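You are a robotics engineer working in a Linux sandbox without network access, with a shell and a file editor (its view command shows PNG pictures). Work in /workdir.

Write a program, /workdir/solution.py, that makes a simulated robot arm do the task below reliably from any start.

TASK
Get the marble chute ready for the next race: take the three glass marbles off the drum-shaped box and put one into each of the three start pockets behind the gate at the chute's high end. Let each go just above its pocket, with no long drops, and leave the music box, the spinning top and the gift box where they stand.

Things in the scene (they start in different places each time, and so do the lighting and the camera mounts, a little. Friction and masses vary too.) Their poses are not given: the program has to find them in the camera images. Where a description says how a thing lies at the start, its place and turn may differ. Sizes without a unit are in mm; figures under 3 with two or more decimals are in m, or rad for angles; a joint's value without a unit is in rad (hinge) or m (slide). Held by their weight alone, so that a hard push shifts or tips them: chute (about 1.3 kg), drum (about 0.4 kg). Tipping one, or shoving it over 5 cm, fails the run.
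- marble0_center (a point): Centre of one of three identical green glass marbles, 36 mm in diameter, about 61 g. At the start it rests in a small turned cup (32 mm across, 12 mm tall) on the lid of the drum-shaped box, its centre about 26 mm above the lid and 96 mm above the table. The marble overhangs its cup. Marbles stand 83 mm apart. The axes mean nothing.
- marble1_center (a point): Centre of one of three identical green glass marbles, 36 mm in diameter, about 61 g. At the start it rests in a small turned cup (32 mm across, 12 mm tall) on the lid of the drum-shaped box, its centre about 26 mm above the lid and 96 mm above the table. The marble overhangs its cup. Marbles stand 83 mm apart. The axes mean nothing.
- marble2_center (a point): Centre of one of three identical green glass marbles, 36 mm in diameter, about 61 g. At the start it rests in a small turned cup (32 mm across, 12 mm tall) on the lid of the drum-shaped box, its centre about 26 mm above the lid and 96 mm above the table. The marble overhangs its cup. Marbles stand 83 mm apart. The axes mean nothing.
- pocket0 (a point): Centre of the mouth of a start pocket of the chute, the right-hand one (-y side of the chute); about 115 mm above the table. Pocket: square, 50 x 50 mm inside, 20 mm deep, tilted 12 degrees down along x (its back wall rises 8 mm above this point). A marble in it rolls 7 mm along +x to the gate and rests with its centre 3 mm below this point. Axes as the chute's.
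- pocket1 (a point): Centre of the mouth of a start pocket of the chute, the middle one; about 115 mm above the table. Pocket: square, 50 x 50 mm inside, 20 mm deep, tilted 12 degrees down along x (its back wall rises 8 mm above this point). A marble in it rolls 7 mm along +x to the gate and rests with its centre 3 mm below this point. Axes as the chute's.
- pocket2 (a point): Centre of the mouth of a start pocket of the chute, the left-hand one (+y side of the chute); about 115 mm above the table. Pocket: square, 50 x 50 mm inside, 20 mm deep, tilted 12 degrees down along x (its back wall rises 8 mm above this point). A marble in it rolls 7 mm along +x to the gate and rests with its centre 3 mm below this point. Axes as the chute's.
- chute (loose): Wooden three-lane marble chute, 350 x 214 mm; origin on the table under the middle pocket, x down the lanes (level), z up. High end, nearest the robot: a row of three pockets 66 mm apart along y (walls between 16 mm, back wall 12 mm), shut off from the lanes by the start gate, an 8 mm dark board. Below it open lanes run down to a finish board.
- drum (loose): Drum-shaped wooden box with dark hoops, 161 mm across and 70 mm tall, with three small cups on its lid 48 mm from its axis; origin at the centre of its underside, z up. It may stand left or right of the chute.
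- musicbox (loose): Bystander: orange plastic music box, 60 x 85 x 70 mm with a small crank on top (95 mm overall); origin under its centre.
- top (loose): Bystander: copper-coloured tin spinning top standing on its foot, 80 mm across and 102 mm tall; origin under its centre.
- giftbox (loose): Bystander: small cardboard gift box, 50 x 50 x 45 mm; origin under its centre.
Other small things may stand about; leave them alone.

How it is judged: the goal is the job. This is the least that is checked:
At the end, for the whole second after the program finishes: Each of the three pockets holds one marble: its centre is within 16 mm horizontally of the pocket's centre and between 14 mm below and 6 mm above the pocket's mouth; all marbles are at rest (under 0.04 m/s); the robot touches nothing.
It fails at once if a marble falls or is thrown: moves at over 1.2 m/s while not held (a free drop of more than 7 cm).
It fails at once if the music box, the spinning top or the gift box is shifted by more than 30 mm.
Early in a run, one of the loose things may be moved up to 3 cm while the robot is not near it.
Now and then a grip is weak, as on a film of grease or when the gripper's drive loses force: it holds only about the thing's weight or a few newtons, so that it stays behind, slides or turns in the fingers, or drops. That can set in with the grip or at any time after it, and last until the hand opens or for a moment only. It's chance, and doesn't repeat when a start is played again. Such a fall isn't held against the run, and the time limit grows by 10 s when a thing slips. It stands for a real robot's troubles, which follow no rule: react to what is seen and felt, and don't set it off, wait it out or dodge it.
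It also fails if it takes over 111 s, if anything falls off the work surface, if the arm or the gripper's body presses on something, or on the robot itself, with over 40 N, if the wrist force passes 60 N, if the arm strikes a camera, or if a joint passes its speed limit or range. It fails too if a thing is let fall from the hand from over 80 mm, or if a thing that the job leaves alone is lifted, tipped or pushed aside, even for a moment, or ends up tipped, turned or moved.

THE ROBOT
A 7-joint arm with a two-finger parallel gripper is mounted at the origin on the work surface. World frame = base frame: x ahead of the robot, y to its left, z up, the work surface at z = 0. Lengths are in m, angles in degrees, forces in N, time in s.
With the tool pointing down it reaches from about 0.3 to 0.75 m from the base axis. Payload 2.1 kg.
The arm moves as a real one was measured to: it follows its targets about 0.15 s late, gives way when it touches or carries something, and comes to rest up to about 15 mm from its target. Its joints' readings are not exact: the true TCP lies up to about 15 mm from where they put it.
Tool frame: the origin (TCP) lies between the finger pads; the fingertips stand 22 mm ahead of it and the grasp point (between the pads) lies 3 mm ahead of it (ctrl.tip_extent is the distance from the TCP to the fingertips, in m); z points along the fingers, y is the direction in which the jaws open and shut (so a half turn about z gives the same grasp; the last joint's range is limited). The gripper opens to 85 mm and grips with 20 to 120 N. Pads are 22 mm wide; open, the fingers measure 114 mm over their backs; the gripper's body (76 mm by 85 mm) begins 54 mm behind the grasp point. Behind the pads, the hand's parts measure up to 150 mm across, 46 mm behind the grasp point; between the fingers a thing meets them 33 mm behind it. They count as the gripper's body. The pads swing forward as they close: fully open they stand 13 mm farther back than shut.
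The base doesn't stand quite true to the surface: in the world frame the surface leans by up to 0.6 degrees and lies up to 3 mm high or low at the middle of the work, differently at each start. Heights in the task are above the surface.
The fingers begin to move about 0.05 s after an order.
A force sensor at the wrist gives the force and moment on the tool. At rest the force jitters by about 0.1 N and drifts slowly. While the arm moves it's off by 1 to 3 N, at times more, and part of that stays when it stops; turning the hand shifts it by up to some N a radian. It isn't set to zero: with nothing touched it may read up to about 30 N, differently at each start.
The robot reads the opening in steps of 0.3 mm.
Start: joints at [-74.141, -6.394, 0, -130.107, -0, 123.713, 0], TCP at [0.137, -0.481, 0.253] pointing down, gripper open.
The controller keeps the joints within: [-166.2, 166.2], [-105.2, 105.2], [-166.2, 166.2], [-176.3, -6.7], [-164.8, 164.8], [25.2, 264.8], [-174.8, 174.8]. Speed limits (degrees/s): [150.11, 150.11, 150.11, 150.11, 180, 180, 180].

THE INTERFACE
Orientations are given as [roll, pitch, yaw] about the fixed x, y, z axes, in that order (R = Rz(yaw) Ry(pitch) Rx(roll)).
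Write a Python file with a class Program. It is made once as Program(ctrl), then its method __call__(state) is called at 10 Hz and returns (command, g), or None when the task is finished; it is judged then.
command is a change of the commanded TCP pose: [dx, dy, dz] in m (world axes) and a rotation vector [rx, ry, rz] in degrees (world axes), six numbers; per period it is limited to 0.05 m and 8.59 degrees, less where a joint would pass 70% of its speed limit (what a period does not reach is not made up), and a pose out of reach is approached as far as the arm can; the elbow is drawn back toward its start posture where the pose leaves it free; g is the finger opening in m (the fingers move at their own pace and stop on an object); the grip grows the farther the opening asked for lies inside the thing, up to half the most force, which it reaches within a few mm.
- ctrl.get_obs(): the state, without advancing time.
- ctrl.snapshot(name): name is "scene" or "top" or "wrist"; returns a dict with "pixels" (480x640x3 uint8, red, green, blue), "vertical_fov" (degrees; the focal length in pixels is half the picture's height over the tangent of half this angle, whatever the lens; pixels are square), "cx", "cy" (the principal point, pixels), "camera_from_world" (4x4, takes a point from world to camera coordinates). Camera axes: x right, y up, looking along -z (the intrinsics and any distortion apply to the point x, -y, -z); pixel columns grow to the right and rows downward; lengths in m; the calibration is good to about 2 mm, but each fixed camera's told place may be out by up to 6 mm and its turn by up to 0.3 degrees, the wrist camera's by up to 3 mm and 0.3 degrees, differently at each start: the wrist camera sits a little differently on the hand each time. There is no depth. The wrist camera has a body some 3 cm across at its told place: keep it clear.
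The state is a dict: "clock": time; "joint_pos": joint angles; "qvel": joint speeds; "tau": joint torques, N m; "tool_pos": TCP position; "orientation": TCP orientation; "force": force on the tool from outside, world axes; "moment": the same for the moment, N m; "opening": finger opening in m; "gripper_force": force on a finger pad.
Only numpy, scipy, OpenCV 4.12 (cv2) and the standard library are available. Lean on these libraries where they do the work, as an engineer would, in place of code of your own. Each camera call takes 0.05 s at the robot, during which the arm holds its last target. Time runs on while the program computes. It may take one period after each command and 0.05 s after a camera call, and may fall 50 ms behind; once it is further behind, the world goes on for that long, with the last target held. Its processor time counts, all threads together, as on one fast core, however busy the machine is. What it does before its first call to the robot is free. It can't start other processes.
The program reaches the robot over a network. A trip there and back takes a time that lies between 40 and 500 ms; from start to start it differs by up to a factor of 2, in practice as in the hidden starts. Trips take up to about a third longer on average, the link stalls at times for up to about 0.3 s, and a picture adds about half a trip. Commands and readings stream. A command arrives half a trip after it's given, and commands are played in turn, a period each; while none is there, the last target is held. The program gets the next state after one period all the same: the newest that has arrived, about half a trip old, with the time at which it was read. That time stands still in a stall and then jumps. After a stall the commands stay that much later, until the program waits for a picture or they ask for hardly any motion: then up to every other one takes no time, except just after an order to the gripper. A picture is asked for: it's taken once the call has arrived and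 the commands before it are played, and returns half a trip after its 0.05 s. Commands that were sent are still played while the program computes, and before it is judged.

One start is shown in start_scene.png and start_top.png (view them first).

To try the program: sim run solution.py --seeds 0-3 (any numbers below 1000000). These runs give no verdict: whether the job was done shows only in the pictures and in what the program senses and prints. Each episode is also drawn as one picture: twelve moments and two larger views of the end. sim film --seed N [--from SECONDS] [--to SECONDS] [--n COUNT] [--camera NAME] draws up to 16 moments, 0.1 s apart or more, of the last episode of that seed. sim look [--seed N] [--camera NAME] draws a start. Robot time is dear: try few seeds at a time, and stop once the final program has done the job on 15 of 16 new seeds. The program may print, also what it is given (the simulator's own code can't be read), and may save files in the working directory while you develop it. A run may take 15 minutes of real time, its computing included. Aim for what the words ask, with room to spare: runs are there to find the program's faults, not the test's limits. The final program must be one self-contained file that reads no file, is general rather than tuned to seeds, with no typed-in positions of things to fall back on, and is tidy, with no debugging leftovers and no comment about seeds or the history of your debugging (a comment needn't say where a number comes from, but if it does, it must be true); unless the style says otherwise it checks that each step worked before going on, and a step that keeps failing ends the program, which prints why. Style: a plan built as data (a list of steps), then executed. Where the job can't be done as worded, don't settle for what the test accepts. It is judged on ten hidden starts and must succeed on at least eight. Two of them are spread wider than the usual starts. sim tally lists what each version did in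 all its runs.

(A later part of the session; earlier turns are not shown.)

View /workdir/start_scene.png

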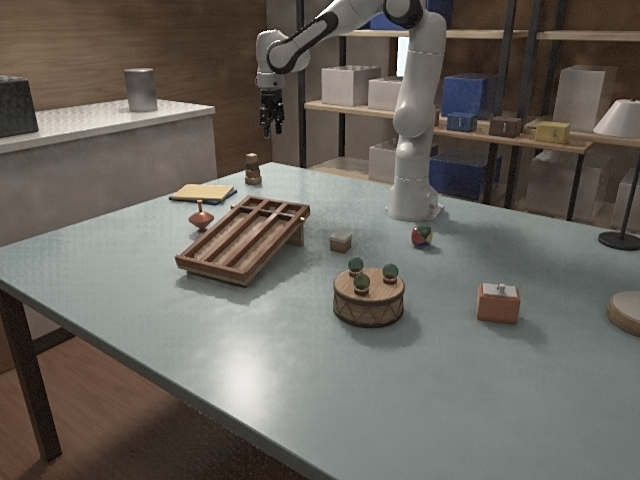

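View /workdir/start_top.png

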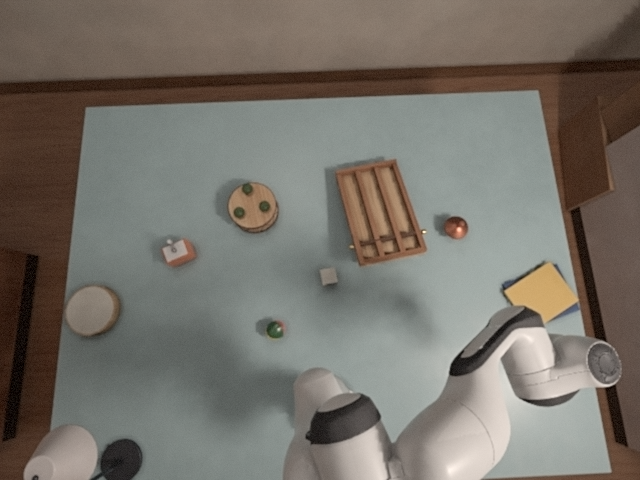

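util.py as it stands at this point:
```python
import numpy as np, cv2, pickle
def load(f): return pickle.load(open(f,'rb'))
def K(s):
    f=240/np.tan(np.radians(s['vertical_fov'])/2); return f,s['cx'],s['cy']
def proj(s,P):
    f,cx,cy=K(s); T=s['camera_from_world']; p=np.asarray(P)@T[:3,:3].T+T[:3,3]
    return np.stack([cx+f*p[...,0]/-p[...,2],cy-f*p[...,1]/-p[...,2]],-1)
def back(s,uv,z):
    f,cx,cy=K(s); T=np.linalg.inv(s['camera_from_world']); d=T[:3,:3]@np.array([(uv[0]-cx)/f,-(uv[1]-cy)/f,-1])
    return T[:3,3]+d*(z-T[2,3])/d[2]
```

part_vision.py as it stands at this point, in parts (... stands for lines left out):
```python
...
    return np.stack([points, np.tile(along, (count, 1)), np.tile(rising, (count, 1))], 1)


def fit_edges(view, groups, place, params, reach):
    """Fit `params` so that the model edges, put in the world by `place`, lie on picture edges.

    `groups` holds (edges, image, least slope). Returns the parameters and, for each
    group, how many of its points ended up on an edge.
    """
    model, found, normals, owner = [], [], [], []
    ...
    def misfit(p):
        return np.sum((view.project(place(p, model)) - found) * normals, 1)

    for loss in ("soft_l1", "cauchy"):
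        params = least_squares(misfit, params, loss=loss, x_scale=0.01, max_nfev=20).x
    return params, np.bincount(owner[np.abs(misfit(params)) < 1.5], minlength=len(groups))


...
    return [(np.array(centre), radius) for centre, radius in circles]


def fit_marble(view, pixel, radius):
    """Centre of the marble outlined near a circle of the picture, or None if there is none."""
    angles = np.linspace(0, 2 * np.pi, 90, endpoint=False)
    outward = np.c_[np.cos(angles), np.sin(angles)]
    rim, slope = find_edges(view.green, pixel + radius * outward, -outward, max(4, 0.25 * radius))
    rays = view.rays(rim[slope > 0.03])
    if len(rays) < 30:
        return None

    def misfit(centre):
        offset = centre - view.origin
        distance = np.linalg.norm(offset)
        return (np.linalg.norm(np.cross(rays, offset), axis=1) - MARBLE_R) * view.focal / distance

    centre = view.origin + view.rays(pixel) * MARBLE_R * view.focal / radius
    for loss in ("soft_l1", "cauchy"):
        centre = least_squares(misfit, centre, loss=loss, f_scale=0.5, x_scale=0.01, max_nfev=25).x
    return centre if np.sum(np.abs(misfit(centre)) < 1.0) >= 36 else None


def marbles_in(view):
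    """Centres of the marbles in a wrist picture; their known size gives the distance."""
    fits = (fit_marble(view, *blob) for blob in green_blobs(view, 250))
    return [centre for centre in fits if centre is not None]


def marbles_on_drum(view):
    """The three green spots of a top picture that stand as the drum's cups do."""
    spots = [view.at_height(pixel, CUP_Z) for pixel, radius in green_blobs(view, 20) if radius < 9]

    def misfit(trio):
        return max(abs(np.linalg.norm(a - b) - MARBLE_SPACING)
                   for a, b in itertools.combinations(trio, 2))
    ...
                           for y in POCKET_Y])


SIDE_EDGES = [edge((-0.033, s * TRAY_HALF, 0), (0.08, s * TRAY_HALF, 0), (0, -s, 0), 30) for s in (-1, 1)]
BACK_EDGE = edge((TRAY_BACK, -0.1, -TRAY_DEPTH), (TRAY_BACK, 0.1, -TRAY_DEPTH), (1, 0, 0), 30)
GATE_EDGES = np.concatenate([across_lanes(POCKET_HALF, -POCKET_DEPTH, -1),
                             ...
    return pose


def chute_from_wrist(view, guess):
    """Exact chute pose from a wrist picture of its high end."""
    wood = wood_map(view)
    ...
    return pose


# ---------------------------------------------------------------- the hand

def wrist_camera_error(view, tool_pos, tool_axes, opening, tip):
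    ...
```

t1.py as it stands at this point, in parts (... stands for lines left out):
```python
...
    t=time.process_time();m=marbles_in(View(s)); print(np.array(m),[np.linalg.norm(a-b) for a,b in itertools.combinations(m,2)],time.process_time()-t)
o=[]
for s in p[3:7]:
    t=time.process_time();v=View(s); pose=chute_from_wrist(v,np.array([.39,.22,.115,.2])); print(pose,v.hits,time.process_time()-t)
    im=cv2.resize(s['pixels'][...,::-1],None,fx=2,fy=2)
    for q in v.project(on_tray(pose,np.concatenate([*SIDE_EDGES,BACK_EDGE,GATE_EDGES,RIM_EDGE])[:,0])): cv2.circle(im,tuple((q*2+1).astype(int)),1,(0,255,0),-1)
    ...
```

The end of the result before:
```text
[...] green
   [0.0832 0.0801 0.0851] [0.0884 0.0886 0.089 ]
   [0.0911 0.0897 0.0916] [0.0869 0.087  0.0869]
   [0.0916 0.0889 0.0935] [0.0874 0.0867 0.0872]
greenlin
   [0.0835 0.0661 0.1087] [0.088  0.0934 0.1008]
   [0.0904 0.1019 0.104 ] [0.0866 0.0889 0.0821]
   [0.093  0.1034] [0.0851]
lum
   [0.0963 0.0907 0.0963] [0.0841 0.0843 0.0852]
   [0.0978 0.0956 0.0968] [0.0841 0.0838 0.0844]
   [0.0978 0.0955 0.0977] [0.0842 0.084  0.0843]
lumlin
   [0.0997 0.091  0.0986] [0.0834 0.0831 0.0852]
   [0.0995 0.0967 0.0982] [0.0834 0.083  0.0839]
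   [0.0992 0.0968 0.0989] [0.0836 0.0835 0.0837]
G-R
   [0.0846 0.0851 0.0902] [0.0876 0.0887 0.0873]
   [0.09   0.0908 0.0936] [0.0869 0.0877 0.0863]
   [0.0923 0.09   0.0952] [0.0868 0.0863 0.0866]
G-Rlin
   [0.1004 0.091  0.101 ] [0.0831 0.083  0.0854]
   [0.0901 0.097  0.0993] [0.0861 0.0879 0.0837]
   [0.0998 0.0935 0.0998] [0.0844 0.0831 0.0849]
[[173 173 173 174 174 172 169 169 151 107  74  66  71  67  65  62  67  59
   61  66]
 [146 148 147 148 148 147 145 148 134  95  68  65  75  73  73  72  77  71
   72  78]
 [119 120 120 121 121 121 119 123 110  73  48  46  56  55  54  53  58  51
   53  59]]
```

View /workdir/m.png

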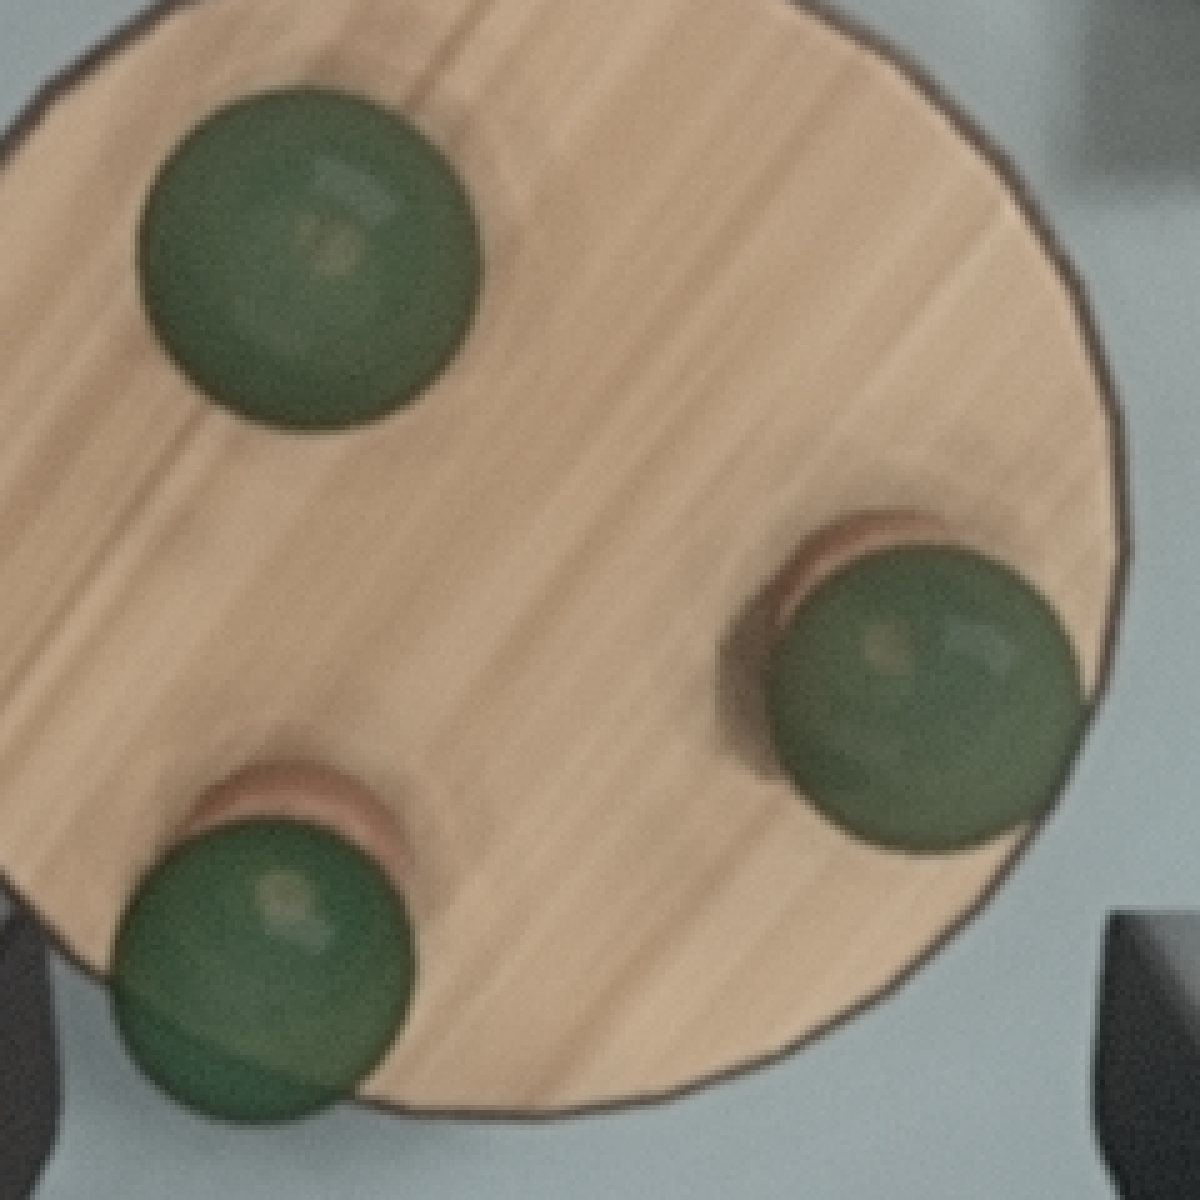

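```bash
cd /workdir; python - <<'E'
s=open('part_vision.py').read()
a=s.index('def fit_marble'); b=s.index('def marbles_in')
s=s[:a]+'''def fit_marble(view, pixel, radius):
    """Centre of the marble outlined near a circle of the picture, or None if there is none.

    Colour finds the outline; brightness, which is sharper, then measures it.
    """
    def misfit(centre, rays):
        offset = centre - view.origin
        return (np.linalg.norm(np.cross(rays, offset), axis=1) - MARBLE_R) * view.focal / np.linalg.norm(offset)

    angles = np.linspace(0, 2 * np.pi, 90, endpoint=False)
    outward = np.c_[np.cos(angles), np.sin(angles)]
    rim = pixel + radius * outward
    centre = view.origin + view.rays(pixel) * MARBLE_R * view.focal / radius
    passes = ((-view.green, max(4, 0.25 * radius), 0.03, 1.3, 30), (view.brightness, 2, 5.0, 0.4, 45))
    result = None
    for image, reach, least, growth, needed in passes:
        found, slope = find_edges(image, rim, outward, reach)
        rays = view.rays((found + growth * outward)[slope > least])
        if len(rays) < needed:
            break
        for loss in ("soft_l1", "cauchy"):
            centre = least_squares(misfit, centre, args=(rays,), loss=loss, f_scale=0.5,
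                                   x_scale=0.01, max_nfev=25).x
        if np.sum(np.abs(misfit(centre, rays)) < 1.0) < needed:
            break
        result = centre
        rim = rim - misfit(centre, view.rays(rim))[:, None] * outward
    return result


'''+s[b:]
s=s.replace('def fit_edges(view, groups, place, params, reach):','def fit_edges(view, groups, place, params, reach, stiffness=0.0):')
s=s.replace('''    `groups` holds (edges, image, least slope). Returns the parameters and, for each
    group, how many of its points ended up on an edge.''','''    `groups` holds (edges, image, least slope); `stiffness` holds parameters near their
    first values. Returns the parameters and how many points of each group lie on an edge.''')
s=s.replace('''    for loss in ("soft_l1", "cauchy"):
        params = least_squares(misfit, params, loss=loss, x_scale=0.01, max_nfev=20).x
    return params, np.bincount(owner[np.abs(misfit(params)) < 1.5], minlength=len(groups))''','''    for loss in ("soft_l1", "cauchy"):
        params = least_squares(misfit, params, loss=loss, x_scale=0.01, max_nfev=20).x
    return params, np.bincount(owner[np.abs(misfit(params)) < 1.5], minlength=len(groups))''')
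s=s.replace('def fit_edges(view, groups, place, params, reach, stiffness=0.0):','def fit_edges(view, groups, place, params, reach):')
s=s.replace('''; `stiffness` holds parameters near their
    first values. Returns the parameters and how many points of each group lie on an edge.''','''. Returns the parameters and, for each
    group, how many of its points ended up on an edge.''')
a=s.index('def chute_from_wrist'); b=s.index('# ---------------------------------------------------------------- the hand')
s=s[:a]+'''def chute_from_wrist(view, guess, search, height_known):
    """Exact chute pose from a wrist picture of its high end, within `search` of a guess.

    Finding its height takes both of its sides in the picture; otherwise one will do.
    """
    shifts = np.arange(-search, search + 0.001, 0.007)
    poses = guess + grid(shifts, shifts, [0], np.radians([-8, -4, 0, 4, 8]))
    pose, _ = match_outline(view, wood_map(view), poses, 0.08)
    free = np.eye(4)[[0, 1, 3] if height_known else [0, 1, 2, 3]]

    def place(change, points):
        return on_tray(pose + change @ free, points)

    warmth = np.where(view.brightness > 45, view.warmth, np.nan).astype(np.float32)
    outline = [(edges, warmth, 0.04) for edges in (*SIDE_EDGES, BACK_EDGE)]
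    inside = [(GATE_EDGES, view.brightness, 6.0), (RIM_EDGE, view.brightness, 4.0)]
    change = np.zeros(len(free))
    for groups, reach in ((outline, 25), (outline + inside, 6), (outline + inside, 3)):
        change, hits = fit_edges(view, groups, place, change, reach)
    pose = pose + change @ free
    view.hits = hits
    sides = hits[:2].max() if height_known else hits[:2].min()
    if sides < 8 or hits[2:].sum() < 20 or abs(pose[2] - MOUTH_Z) > 0.03:
        raise StepFailed("the chute's pockets are not in the wrist picture")
    return pose


'''+s[b:]
s=s.replace('(0.08, s * TRAY_HALF, 0), (0, -s, 0), 30)','(0.07, s * TRAY_HALF, 0), (0, -s, 0), 45)')
open('part_vision.py','w').write(s)
E
sed -i 's/np.array(\[.39,.22,.115,.2\]))/np.array([.39,.22,.115,.2]),.07,False)/' t1.py; python t1.py
cat > part_ctl.py <<'E'


def pointing_down(yaw):
    return Rotation.from_euler("xz", [np.pi, yaw])


# ---------------------------------------------------------------- the plan

@dataclass(frozen=True)
class Step:
    action: str                 # the method of Program that does and checks it
    pocket: int | None = None   # the pocket it serves; it is skipped once that is filled
    retry: str | None = None    # the step to go back to if it fails; by default itself


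def make_plan():
    plan = [Step("survey_table"), Step("calibrate_wrist_camera"),
            Step("survey_chute"), Step("survey_drum")]
    for pocket in range(3):
        plan += [Step("choose_marble", pocket),
                 Step("sight_marble", pocket, retry="choose_marble"),
                 Step("surround_marble", pocket, retry="choose_marble"),
                 Step("grip", pocket, retry="choose_marble"),
                 Step("lift", pocket, retry="choose_marble"),
                 Step("carry", pocket, retry="choose_marble"),
                 Step("lower_to_pocket", pocket, retry="choose_marble"),
                 Step("release", pocket, retry="choose_marble")]
    return plan + [Step("inspect_pockets")]


PERIOD = 0.1
GRASP_OPEN, SQUEEZE, RELEASE_OPEN = 0.066, 0.026, 0.050
GRIP_DEPTH = 0.013
TIP_GAP = 0.006

class Program:
    def __init__(self, ctrl):
        self.ctrl = ctrl
        self.state = None
        self.opening = FULL_OPEN
        self.camera_error = np.zeros(3)
        self.holding = False
        self.filled = set()
        self.run = self.execute(make_plan())

    def __call__(self, state):
        self.state = state
        command = next(self.run, None)
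        return None if command is None else (command, self.opening)

    def log(self, *a):
        pass

    def execute(self, plan):
        self.target, self.target_turn = self.tool_pos, self.tool_turn
        failures = Counter()
        index = 0
        while index < len(plan):
            step = plan[index]
            index += 1
            if step.pocket in self.filled:
                continue
            try:
                self.pocket = step.pocket
                yield from getattr(self, step.action)()
                self.log('done', step)
            except StepFailed as why:
                failures[step] += 1
                print(f"{self.state['clock']:.1f} s: {step.action} failed: {why}")
                if failures[step] >= 3:
                    return
                self.holding = False
                self.opening = GRASP_OPEN
                yield from self.move_to([*self.target[:2], 0.2])
                index = next(i for i, s in enumerate(plan) if (s.action, s.pocket) == (step.retry or step.action, step.pocket))

    @property
    def tool_pos(self):
        return np.array(self.state["tool_pos"])

    @property
    def tool_turn(self):
        return Rotation.from_euler("xyz", self.state["orientation"], degrees=True)

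    def tip(self, opening):
        return self.ctrl.tip_extent - PAD_SWING * (opening / FULL_OPEN) ** 2

    def send(self, command):
        yield command
        if self.holding and self.state["opening"] < 2 * MARBLE_R - 0.005:
            raise StepFailed("the marble slipped out of the fingers")

    def wait(self, seconds):
        for _ in range(round(seconds / PERIOD)):
            yield from self.send(np.zeros(6))

    def move_to(self, position, turn=None, speed=0.3):
        shift = position - self.target
        swing = np.zeros(3) if turn is None else (turn * self.target_turn.inv()).as_rotvec(degrees=True)
        distance = np.linalg.norm(shift)
        seconds = max(1.5 * distance / speed, np.sqrt(6 * distance / 1.0), 1.5 * np.linalg.norm(swing) / 70, 0.2)
        u = np.linspace(0, 1, int(np.ceil(seconds / PERIOD)) + 1)
        for part in np.diff(u * u * (3 - 2 * u)):
            self.target = self.target + part * shift
            self.target_turn = Rotation.from_rotvec(part * swing, degrees=True) * self.target_turn
            yield from self.send(np.r_[part * shift, part * swing])

    def look(self):
        yield from self.wait(0.5)
        shot = self.ctrl.snapshot("wrist")
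        self.state = self.ctrl.get_obs()
        self.log('look', (self.tool_pos - self.target) * 1000, np.abs(self.state['qvel']).max())
        return View(shot, self.tool_turn.apply(self.camera_error))

    def survey_table(self):
        view = View(self.ctrl.snapshot("top"))
        self.marbles = marbles_on_drum(view)
        self.chute = chute_from_top(view)
        self.log(self.marbles, self.chute)
        yield from ()

    def calibrate_wrist_camera(self):
        view = View(self.ctrl.snapshot("wrist"))
        o = self.state["opening"]
        self.camera_error = wrist_camera_error(view, self.tool_pos, self.tool_turn.as_matrix(), o, self.tip(o))
        self.log('CAM', self.camera_error * 1000, view.hits)
        yield from ()

    def survey_chute(self):
        self.opening = GRASP_OPEN
        yield from self.move_to(on_tray(self.chute, [0.03, 0, 0]) + 0.12 * UP, pointing_down(self.chute[3]), 0.45)
        view = yield from self.look()
        self.chute = chute_from_wrist(view, self.chute, 0.07, False)
        self.log(self.chute, view.hits)

    def survey_drum(self):
        turn = pointing_down(self.chute[3])
        yield from self.move_to(np.mean(self.marbles, 0) + turn.apply([0.03, 0, -0.13]), turn, 0.45)
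        view = yield from self.look()
        self.marbles = marbles_in(view)
        self.log(self.marbles, [np.linalg.norm(a - b) for a, b in itertools.combinations(self.marbles, 2)])

    def choose_marble(self):
        self.marbles.sort(key=lambda m: np.linalg.norm(m - self.chute[:3]))
        self.marble = self.marbles[0]
        yield from ()

    def see_marble(self):
        view = yield from self.look()
        m = min(marbles_in(view), key=lambda m: np.linalg.norm(m - self.marble), default=None)
        if m is None:
            raise StepFailed("no marble")
        self.log('marble', m, (m - self.marble) * 1000)
        self.marble = m

    def sight_marble(self):
        self.opening = GRASP_OPEN
        yield from self.move_to(self.marble + 0.075 * UP, pointing_down(self.chute[3]), 0.4)
        yield from self.see_marble()

    def surround_marble(self):
        seat = [0, 0, self.tip(2 * MARBLE_R) - GRIP_DEPTH]
        yield from self.move_to(self.marble - self.target_turn.apply(seat), speed=0.15)
        for _ in range(4):
            yield from self.see_marble()
            error = self.marble - self.tool_pos - self.tool_turn.apply(seat)
            self.log('grasp err', error * 1000)
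            if np.abs(error).max() < 0.0025:
                return
            yield from self.move_to(self.target + error)

    def grip(self):
        self.opening = SQUEEZE
        for _ in range(25):
            yield from self.wait(PERIOD)
            self.log(self.state['opening'], self.state['gripper_force'])
            if self.state["gripper_force"] > 25:
                break
        self.holding = True

    def lift(self):
        yield from self.move_to([*self.target[:2], self.chute[2] + 0.062], speed=0.2)

    def carry(self):
        yield from self.move_to(on_tray(self.chute, [0, POCKET_Y[self.pocket], 0]) + 0.062 * UP, speed=0.25)
        self.marbles.pop(0)

    def aim(self, search):
        view = yield from self.look()
        self.chute = chute_from_wrist(view, self.chute, search, True)
        held = min(marbles_in(view), key=lambda m: np.linalg.norm(m - self.tool_pos))
        goal = on_tray(self.chute, [0, POCKET_Y[self.pocket], 0])
        error = goal - held
        error[2] = goal[2] + TIP_GAP + self.tip(2 * MARBLE_R) - self.tool_pos[2]
        self.log('chute', self.chute, view.hits, 'held', self.tool_turn.inv().apply(held - self.tool_pos) * 1000, 'err', error * 1000, self.state['opening'], self.state['gripper_force'], self.state['force'])
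        return error

    def lower_to_pocket(self):
        error = yield from self.aim(0.042)
        for _ in range(4):
            yield from self.move_to(self.target + error, speed=0.12)
            error = yield from self.aim(0.007)
            if np.abs(error).max() < 0.0025:
                return

    def release(self):
        self.holding = False
        self.opening = RELEASE_OPEN
        for _ in range(25):
            yield from self.wait(PERIOD)
            if self.state["opening"] > RELEASE_OPEN - 0.004:
                break
        yield from self.move_to(self.target + 0.05 * UP)
        yield from self.inspect_pockets()

    def inspect_pockets(self):
        view = yield from self.look()
        self.log([(Rotation.from_euler('z', -self.chute[3]).apply(m - self.chute[:3]) * 1000) for m in marbles_in(view)])
E
cat > part_dev.py <<'E'


import pickle, os
_P = Program
class _C:
    def __init__(s, c): s.c = c; s.tip_extent = c.tip_extent; s.pics = []
    def get_obs(s): return s.c.get_obs()
    def snapshot(s, n):
        d = s.c.snapshot(n); s.pics.append(dict(d, name=n, st=s.c.get_obs())); return d
class Program(_P):
    def __init__(s, c):
        np.set_printoptions(precision=4, suppress=True, linewidth=200)
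        s.hist = []; s.id = os.urandom(3).hex()
        super().__init__(_C(c))
    def log(s, *a): print(f"{s.state['clock']:.1f}", *a)
    def __call__(s, st):
        r = super().__call__(st)
        s.hist.append((st, s.target.copy(), s.opening))
        if r is None:
            pickle.dump((s.hist, s.ctrl.pics), open(f'/workdir/data/run_{s.id}.pkl', 'wb')); print('saved', s.id)
        return r
E
cat part_vision.py part_ctl.py part_dev.py > dev.py; time sim run dev.py --seeds 0-1
```

```text
[array([ 0.4022, -0.1765,  0.096 ]), array([ 0.4517, -0.1112,  0.096 ]), array([ 0.484 , -0.1867,  0.096 ])] [0.4157 0.2533 0.115  0.2269] 0.06555843500000003
cam [-0.0025 -0.0021  0.0018] [12  6 12  6]
[array([0.5366, 0.3192, 0.096 ]), array([0.5518, 0.4023, 0.096 ]), array([0.6155, 0.3461, 0.096 ])] [ 0.6017 -0.2763  0.115  -0.2443] 0.03686910599999993
cam [-0.0027  0.0011  0.0025] [12  6 12  6]
cam [-0.0027 -0.002   0.0013] [12  6 12  6]
cam [-0.0028 -0.0019  0.0012] [12  6 12  2]
cam [-0.0027 -0.0019  0.0013] [12  6 12  6]
cam [-0.0028 -0.0019  0.0013] [12  6 12  6]
cam [-0.0055 -0.002   0.0008] [10  2 11  1]
cam [ 0.0055 -0.0018  0.0026] [10  6 10  0]
cam [ 0.002  -0.0019  0.0016] [12  0 11  5]
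[[ 0.4895 -0.2097  0.1009]
 [ 0.4567 -0.1336  0.0992]
 [ 0.4073 -0.2001  0.1004]] [np.float64(0.0828180449602743), np.float64(0.08275043928031307), np.float64(0.08279745017346282)] 0.026621840000000008
[[ 0.4906 -0.207   0.1002]
 [ 0.4579 -0.1307  0.0979]
 [ 0.4084 -0.1978  0.099 ]] [np.float64(0.08301532100290503), np.float64(0.08269489270169872), np.float64(0.0834083577025201)] 0.024784039999999896
[[ 0.491  -0.208   0.1001]
 [ 0.4577 -0.1321  0.0987]
 [ 0.4084 -0.1988  0.0996]] [np.float64(0.08289036014315426), np.float64(0.08302839209807748), np.float64(0.0829290183962332)] 0.025072521000000014
[0.4518 0.2263 0.1174 0.2361] [38 42 30 47 28] 0.03629132599999996
[0.45   0.2288 0.1175 0.2408] [33 20 10 21 20] 0.03946687500000001
[0.4506 0.2276 0.1171 0.2362] [38 40 30 32 19] 0.04016277199999996
[0.4496 0.2296 0.1174 0.244 ] [33 19 11 12 19] 0.04166313499999985
seed 0: ran (59.08 s, 0.23 s of it while the program computed)
  peaks (forces smoothed over 0.04 s; joint_speed as a share of its limit): {'wrist_N': 4.77, 'joint_speed': 0.33}
  printed:
    0.0 [array([0.5366, 0.3192, 0.096 ]), array([0.5518, 0.4023, 0.096 ]), array([0.6155, 0.3461, 0.096 ])] [ 0.6017 -0.2763  0.115  -0.2443]
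    0.0 done Step(action='survey_table', pocket=None, retry=None)
    0.0 CAM [-2.7151  1.0878  2.3552] [12  6 12  6]
    0.0 done Step(action='calibrate_wrist_camera', pocket=None, retry=None)
    3.6 look [ 2.4466 -2.0874 -2.6033] 3.0170108949404897
    3.6 [ 0.5936 -0.292   0.1169 -0.2352] [39 39 30 27 27]
    3.6 done Step(action='survey_chute', pocket=None, retry=None)
    6.7 look [ 2.5798 -0.1438 -1.9503] 3.254104807669315
    6.7 [array([0.6152, 0.335 , 0.105 ]), array([0.5373, 0.3075, 0.1018]), array([0.5526, 0.3888, 0.1021])] [np.float64(0.08263083481390814), np.float64(0.0825229642253755), np.float64(0.0826947723521203)]
    6.7 done Step(action='survey_drum', pocket=None, retry=None)
    6.7 done Step(action='choose_marble', pocket=0, retry=None)
    8.5 look [ 2.5798 -0.4181 -2.2295] 1.7141740420613287
    8.5 marble [0.5354 0.31   0.1015] [-1.8668  2.4323 -0.33  ]
    8.5 done Step(action='sight_marble', pocket=0, retry='choose_marble')
    10.1 look [-0.7409 -1.9903 -3.2122] 1.1548566866194143
    10.1 marble [0.5339 0.3124 0.102 ] [-1.5406  2.4802  0.49  ]
    10.1 grasp err [-0.7703  4.5897  3.701 ]
    11.2 look [ 0.2262 -1.4315 -3.6643] 0.8140844483262364
    11.2 marble [0.5341 0.3124 0.1021] [ 0.169  -0.0362  0.1262]
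    11.2 grasp err [-0.8376 -0.6171  0.5788]
    11.2 done Step(action='surround_marble', pocket=0, retry='choose_marble')
    11.3 0.066105 0.0
    11.4 0.066105 0.0
    11.5 0.066105 0.0
    11.7 0.055257 0.0
    11.7 0.042714 0.0
    11.8 0.033222 59.42720174789429
    11.8 done Step(action='grip', pocket=0, retry='choose_marble')
    12.5 done Step(action='lift', pocket=0, retry='choose_marble')
    16.6 done Step(action='carry', pocket=0, retry='choose_marble')
    17.6 look [ 1.1324 -0.3203 -1.6829] 1.9553030892153391
    17.6 chute [ 0.5941 -0.3072  0.1169 -0.2261] [ 2 26 30 23 28] held [-2.8088 -0.4117  3.6453] err [  2.5578 -16.1073 -34.649 ] 0.033222 59.59002077579498 [ 0.349   4.1762 -9.1323]
    19.1 look [-2.8735  3.7121 -1.1698] 1.0650480666467284
    19.1 chute [ 0.5947 -0.303   0.1169 -0.2224] [19  0 27 16 25] held [-0.7779 -0.1383  6.2483] err [ 3.0263  0.7455 -0.5131] 0.033222 60.2919036979074 [ 0.1247  4.7981 -8.3361]
    20.2 look [-3.6985  3.607  -0.105 ] 0.4030202055775605
    20.2 chute [ 0.5948 -0.3031  0.1169 -0.2229] [20  0 27 18 25] held [-0.836  -0.0829  6.3711] err [ 0.8676  0.0734 -1.0649] 0.033222 59.887234568595886 [ 0.4193  4.386  -8.4864]
    20.2 done Step(action='lower_to_pocket', pocket=0, retry='choose_marble')
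    22.4 look [ 4.7058 -1.5304 -0.5218] 0.04441517495016927
    22.4 [array([  4.9335, -68.7559,   1.0296])]
    22.4 done Step(action='release', pocket=0, retry='choose_marble')
    22.4 done Step(action='choose_marble', pocket=1, retry=None)
    26.3 look [ 1.5356  0.1345 -1.3517] 2.0177085731850144
    26.3 marble [0.6139 0.336  0.1042] [-1.2873  0.9936 -0.8257]
    26.3 done Step(action='sight_marble', pocket=1, retry='choose_marble')
    28.0 look [-0.4009 -1.7139 -1.5106] 0.9707050557385604
    28.0 marble [0.6126 0.3381 0.1037] [-1.3095  2.0933 -0.5373]
    28.0 grasp err [-0.8652  3.8989  0.9726]
    29.4 look [-1.1429 -2.0493 -2.8718] 0.9673039175687659
    29.4 marble [0.6126 0.3382 0.1039] [0.0175 0.1331 0.2196]
    29.4 grasp err [0.7528 0.4672 1.5808]
    29.4 done Step(action='surround_marble', pocket=1, retry='choose_marble')
    29.4 0.066105 0.0
    29.5 0.066105 0.0
    29.7 0.064749 0.0
    29.8 0.050511 0.0
    29.9 0.038985 0.0
    29.9 0.033222 59.467198848724365
    29.9 done Step(action='grip', pocket=1, retry='choose_marble')
    30.7 done Step(action='lift', pocket=1, retry='choose_marble')
    34.6 done Step(action='carry', pocket=1, retry='choose_marble')
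    35.6 look [ 0.6247 -0.9639 -1.4341] 1.2635732339335721
    35.6 chute [ 0.5965 -0.3063  0.1169 -0.2261] [36 37 30 29 29] held [-2.4664 -0.703   1.4199] err [  3.3142  -3.4989 -34.8978] 0.033222 59.54133152961731 [ 0.5836  3.9986 -8.4879]
    37.1 look [-2.6436  2.4805 -1.0731] 1.0296033871509362
    37.1 chute [ 0.5967 -0.3055  0.1169 -0.2235] [28 28 30  6 27] held [0.4974 0.0064 5.1685] err [ 0.7967 -1.3283 -0.361 ] 0.033222 59.669392704963684 [ 0.5988  4.3288 -8.7021]
    37.1 done Step(action='lower_to_pocket', pocket=1, retry='choose_marble')
    39.2 look [ 4.7785 -0.9379 -0.3291] 0.40533043512338557
    39.2 [array([  3.1556, -65.3295,   9.1431]), array([4.1118, 0.6726, 2.6714])]
    39.2 done Step(action='release', pocket=1, retry='choose_marble')
    39.2 done Step(action='choose_marble', pocket=2, retry=None)
    42.9 look [ 1.404   0.509  -1.4978] 1.8340996897760498
    42.9 marble [0.5526 0.3921 0.1027] [-0.0437  3.3075  0.5648]
    42.9 done Step(action='sight_marble', pocket=2, retry='choose_marble')
    44.6 look [-1.0381 -2.1996 -3.5061] 0.5499075043071077
    44.6 marble [0.5509 0.394  0.1032] [-1.6736  1.8978  0.48  ]
    44.6 grasp err [-0.6063  4.1925  3.9853]
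    45.8 look [ 0.5187 -1.0128 -3.9261] 0.4272718139433705
    45.8 marble [0.551  0.394  0.1034] [ 0.1233 -0.033   0.1695]
    45.8 grasp err [-1.4797 -1.2482  0.5899]
    45.8 done Step(action='surround_marble', pocket=2, retry='choose_marble')
    45.9 0.066105 0.0
    46.0 0.066105 0.0
    46.1 0.066105 0.0
    46.2 0.05763 0.0
    46.3 0.04407 0.0
    46.4 0.033222 59.45856034755707
    46.4 done Step(action='grip', pocket=2, retry='choose_marble')
    47.1 done Step(action='lift', pocket=2, retry='choose_marble')
    51.0 done Step(action='carry', pocket=2, retry='choose_marble')
    51.9 look [ 0.698  -0.8458 -1.6112] 2.1302251566008326
    51.9 chute [ 0.5983 -0.3079  0.1169 -0.2112] [ 0 23 30 14 28] held [-1.9348 -0.0285  7.3219] err [  1.8551  -1.6979 -34.7207] 0.033222 59.59920823574066 [ 0.2834  4.2019 -9.0755]
    53.4 look [-2.7214  2.1723 -1.5823] 1.073781595669717
    53.4 chute [ 0.5987 -0.3068  0.1169 -0.2106] [ 0 19 27  3 22] held [-1.7589 -0.047   7.3683] err [ 3.7479 -2.0827 -0.0289] 0.033222 59.59882915019989 [ 0.4254  4.4315 -8.563 ]
    54.6 look [-3.829   2.7613 -0.1999] 0.6813410758746374
    54.6 chute [ 0.5986 -0.3069  0.1169 -0.2106] [ 0 20 27  0 20] held [-1.8459 -0.2247  7.7042] err [ 1.0264 -0.8596 -1.3824] 0.033222 59.598689675331116 [ 0.4074  4.4595 -8.5793]
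    54.6 done Step(action='lower_to_pocket', pocket=2, retry='choose_marble')
    56.7 look [ 4.9041 -0.48   -0.2597] 0.3653846876481012
    56.7 [array([  4.2046, -65.9686,   3.8603]), array([ 5.3633, 63.9761,  0.9986]), array([ 2.3475,  5.0631, 10.5899])]
    56.7 done Step(action='release', pocket=2, retry='choose_marble')
    57.6 look [ 4.8916 -0.4628 -0.313 ] 0.2695328763200481
    57.6 [array([  4.2102, -66.0676,   3.7609]), array([ 5.5145, 63.9423,  0.5086]), array([ 2.2599,  5.1732, 10.8503])]
    57.6 done Step(action='inspect_pockets', pocket=None, retry=None)
    saved b27cc9
seed 1: ran (55.12 s, 0.39 s of it while the program computed)
  peaks (forces smoothed over 0.04 s; joint_speed as a share of its limit): {'wrist_N': 8.27, 'joint_speed': 0.36}
  printed:
    0.0 [array([ 0.4022, -0.1765,  0.096 ]), array([ 0.4517, -0.1112,  0.096 ]), array([ 0.484 , -0.1867,  0.096 ])] [0.4157 0.2533 0.115  0.2269]
    0.0 done Step(action='survey_table', pocket=None, retry=None)
    0.0 CAM [-2.5269 -2.0613  1.6243] [12  6 12  6]
    0.0 done Step(action='calibrate_wrist_camera', pocket=None, retry=None)
    4.8 look [-2.196   0.369  -0.2503] 4.334991385871696
    4.8 [0.4485 0.2279 0.1157 0.2349] [38 31 30 33 23]
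    4.8 done Step(action='survey_chute', pocket=None, retry=None)
    7.4 look [-2.54    2.6459 -0.8782] 0.11779687906398119
    7.4 [array([ 0.4884, -0.2075,  0.0989]), array([ 0.4553, -0.1314,  0.0979]), array([ 0.406 , -0.1979,  0.0987])] [np.float64(0.08302472577738812), np.float64(0.08302573950135535), np.float64(0.08279090082601391)]
    7.4 done Step(action='survey_drum', pocket=None, retry=None)
    7.4 done Step(action='choose_marble', pocket=0, retry=None)
    9.1 look [-1.2522  0.8279 -1.4691] 0.2324342217900201
    9.1 marble [ 0.4567 -0.1288  0.0968] [ 1.3993  2.6802 -1.1489]
    9.1 done Step(action='sight_marble', pocket=0, retry='choose_marble')
    10.9 look [-2.8108 -0.0654 -2.6385] 0.10711045549826974
    10.9 marble [ 0.4571 -0.1264  0.0971] [0.4219 2.3552 0.3443]
    10.9 grasp err [3.3252 2.3953 2.9821]
    12.2 look [-1.4933 -0.5418 -2.9699] 0.046820836901793485
    12.2 marble [ 0.4571 -0.1265  0.0972] [ 0.0453 -0.1517  0.0239]
    12.2 grasp err [-1.3205  0.3341  0.3557]
    12.2 done Step(action='surround_marble', pocket=0, retry='choose_marble')
    12.3 0.066105 0.0
    12.4 0.066105 0.0
    12.5 0.066105 0.0
    12.6 0.061359 0.0
    12.7 0.046782 0.0
    12.8 0.033222 59.380431175231934
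    12.8 done Step(action='grip', pocket=0, retry='choose_marble')
    13.5 done Step(action='lift', pocket=0, retry='choose_marble')
    15.3 done Step(action='carry', pocket=0, retry='choose_marble')
    16.4 look [ 0.4129  0.0158 -1.3103] 2.0003234892757202
    16.4 chute [0.4439 0.2296 0.1157 0.24  ] [24  0 30 26 29] held [-2.8013 -0.1378  4.7198] err [ -2.0382   2.3475 -35.0216] 0.033222 59.54259395599365 [ 0.8875 -2.8319 -2.3119]
    17.9 look [-2.6221  0.467  -2.3749] 1.468865559437538
    17.9 chute [0.4434 0.2309 0.1157 0.2415] [19  0 28 20 17] held [-1.0596 -0.2897  6.7775] err [1.2342 0.2727 1.0646] 0.033222 59.54300880432129 [ 0.9657 -2.5796 -2.3435]
    17.9 done Step(action='lower_to_pocket', pocket=0, retry='choose_marble')
    20.2 look [ 4.1099  1.1611 -0.1153] 0.6716275211253262
    20.2 [array([  7.0037, -68.1101,  -2.6436])]
    20.2 done Step(action='release', pocket=0, retry='choose_marble')
    20.2 done Step(action='choose_marble', pocket=1, retry=None)
    22.7 look [-4.7172  1.8818  0.7862] 3.414857596243366
    22.7 marble [ 0.4054 -0.1944  0.0966] [-0.5668  3.5764 -2.1816]
    22.7 done Step(action='sight_marble', pocket=1, retry='choose_marble')
    24.6 look [-3.0628 -0.4735 -1.5674] 1.4750875569670432
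    24.6 marble [ 0.4061 -0.1921  0.0972] [0.6452 2.2311 0.6382]
    24.6 grasp err [3.836  2.7248 2.2043]
    25.8 look [-3.0729 -0.4995 -2.3884] 0.9286754535716176
    25.8 marble [ 0.406  -0.1923  0.0974] [-0.0249 -0.135   0.2137]
    25.8 grasp err [-0.0467 -0.1069  1.0352]
    25.8 done Step(action='surround_marble', pocket=1, retry='choose_marble')
    25.9 0.066105 0.0
    26.0 0.066105 0.0
    26.1 0.066105 0.0
    26.2 0.066105 0.0
    26.3 0.050511 0.0
    26.4 0.033222 59.54005479812622
    26.4 done Step(action='grip', pocket=1, retry='choose_marble')
    27.1 done Step(action='lift', pocket=1, retry='choose_marble')
    29.7 done Step(action='carry', pocket=1, retry='choose_marble')
    30.8 look [ 0.1039  1.9031 -1.4989] 1.5736907456622087
    30.8 chute [0.4463 0.2296 0.1157 0.2418] [30 35 30 28 29] held [0.1847 0.2123 6.4634] err [  2.47    -3.2238 -34.833 ] 0.033222 59.554442167282104 [ 1.1798 -2.3956 -2.7739]
    32.4 look [-3.8475 -0.8378 -0.8183] 1.8887619264042323
    32.4 chute [0.4457 0.2307 0.1157 0.2419] [28  9 30 12 23] held [ 0.1713 -0.1327  6.4556] err [ 3.6191  3.6255 -0.6806] 0.033222 60.46549371443689 [ 0.4994 -3.1907 -0.6253]
    33.7 look [-5.5914 -1.915   0.4559] 1.0441374487601558
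    33.7 chute [0.4458 0.2306 0.1157 0.2406] [30 11 30 11 20] held [ 0.1031 -0.0553  6.5137] err [ 1.9067  1.0966 -1.2742] 0.033222 59.546653032302856 [ 0.9074 -2.6835 -2.6881]
    33.7 done Step(action='lower_to_pocket', pocket=1, retry='choose_marble')
    36.0 look [ 4.338   1.3537 -0.1513] 0.6782986006053803
    36.0 [array([ 7.3502, -2.578 , -3.2063]), array([  6.7429, -66.767 ,  -1.0869])]
    36.0 done Step(action='release', pocket=1, retry='choose_marble')
    36.0 done Step(action='choose_marble', pocket=2, retry=None)
    38.8 look [-2.28   -0.9817 -1.086 ] 1.3357898286970908
    38.8 marble [ 0.4869 -0.2063  0.0986] [-1.5265  1.208  -0.2914]
    38.8 done Step(action='sight_marble', pocket=2, retry='choose_marble')
    40.6 look [-2.5754 -0.4961 -3.1701] 1.257097499809442
    40.6 marble [ 0.4878 -0.2041  0.0978] [ 0.8689  2.2415 -0.7922]
    40.6 grasp err [3.5598 2.7511 2.377 ]
    41.8 look [-1.4439  0.2047 -3.7947] 0.6986280922332428
    41.8 marble [ 0.4879 -0.2042  0.0978] [ 0.0804 -0.1417  0.0567]
    41.8 grasp err [-1.1053 -0.8809  0.6819]
    41.8 done Step(action='surround_marble', pocket=2, retry='choose_marble')
    42.0 0.066105 0.0
    42.0 0.066105 0.0
    42.1 0.066105 0.0
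    42.3 0.060342 0.0
    42.4 0.046782 0.0
    42.5 0.033561 60.76831340789795
    42.5 done Step(action='grip', pocket=2, retry='choose_marble')
    43.1 done Step(action='lift', pocket=2, retry='choose_marble')
    46.2 done Step(action='carry', pocket=2, retry='choose_marble')
    47.3 look [-2.0837  0.292  -0.9907] 1.702701338275382
    47.3 chute [0.4486 0.2308 0.1157 0.2422] [ 0 20 30 17 26] held [-1.3289 -0.0346  6.0664] err [  6.0007   0.1064 -35.3412] 0.033222 59.553537368774414 [ 0.9014 -2.8136 -2.4688]
    49.0 look [-4.7741 -2.0032 -0.3309] 0.776731626008998
    49.0 chute [0.4482 0.232  0.1157 0.2443] [ 0 20 28  9 18] held [-1.3338 -0.2931  5.9441] err [ 2.3312  3.3045 -0.6598] 0.033222 59.543099999427795 [ 1.1465 -2.7978 -2.4588]
    50.3 look [-4.7538 -2.7559  0.2339] 1.0998231166315462
    50.3 chute [0.4482 0.2321 0.1157 0.2447] [ 0 20 26  8 19] held [-1.4    -0.1473  6.1703] err [ 0.0403  0.9338 -0.5648] 0.033222 59.54867899417877 [ 0.8911 -2.8416 -2.3898]
    50.3 done Step(action='lower_to_pocket', pocket=2, retry='choose_marble')
    52.5 look [ 4.49    0.9097 -1.4386] 0.5214457351355316
    52.5 [array([ 6.9516, 63.1944, -1.28  ]), array([ 6.9594, -3.0042, -1.8059]), array([  6.1677, -67.064 ,  -0.2651])]
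    52.5 done Step(action='release', pocket=2, retry='choose_marble')
    53.6 look [ 4.5517  0.809  -1.4649] 0.4498365898087422
    53.6 [array([ 7.0066, 63.1972, -1.4471]), array([ 6.9341, -2.9559, -1.707 ]), array([  6.2229, -67.1576,  -0.4738])]
    53.6 done Step(action='inspect_pockets', pocket=None, retry=None)
    saved 27e864
seed 0 drawn, picture: /workdir/pics/film_5_0.png
seed 1 drawn, picture: /workdir/pics/film_5_1.png
2 run

real	1m32.836s
user	0m0.027s
sys	0m0.004s
```

View /workdir/pics/film_5_0.png

```bash
cd /workdir; cat > mont.py <<'E'
import sys
from util import *
h,p=load(f'data/run_{sys.argv[1]}.pkl')
idx=[int(a) for a in sys.argv[2:]] or range(len(p))
I=[]
for i in idx:
    im=p[i]['pixels'][...,::-1].copy(); cv2.putText(im,f"{i} {p[i]['st']['clock']:.1f}",(5,25),0,.8,(0,0,255),2); I.append(im)
n=3 if len(I)<=9 else 6
while len(I)%n: I.append(I[0]*0)
M=np.vstack([np.hstack(I[i:i+n]) for i in range(0,len(I),n)])
cv2.imwrite('m.png',M if n==3 else cv2.resize(M,None,fx=.5,fy=.5,interpolation=cv2.INTER_AREA))
E
python mont.py b27cc9 5 7 8 10 14 15 20 21 23
```

View /workdir/m.png

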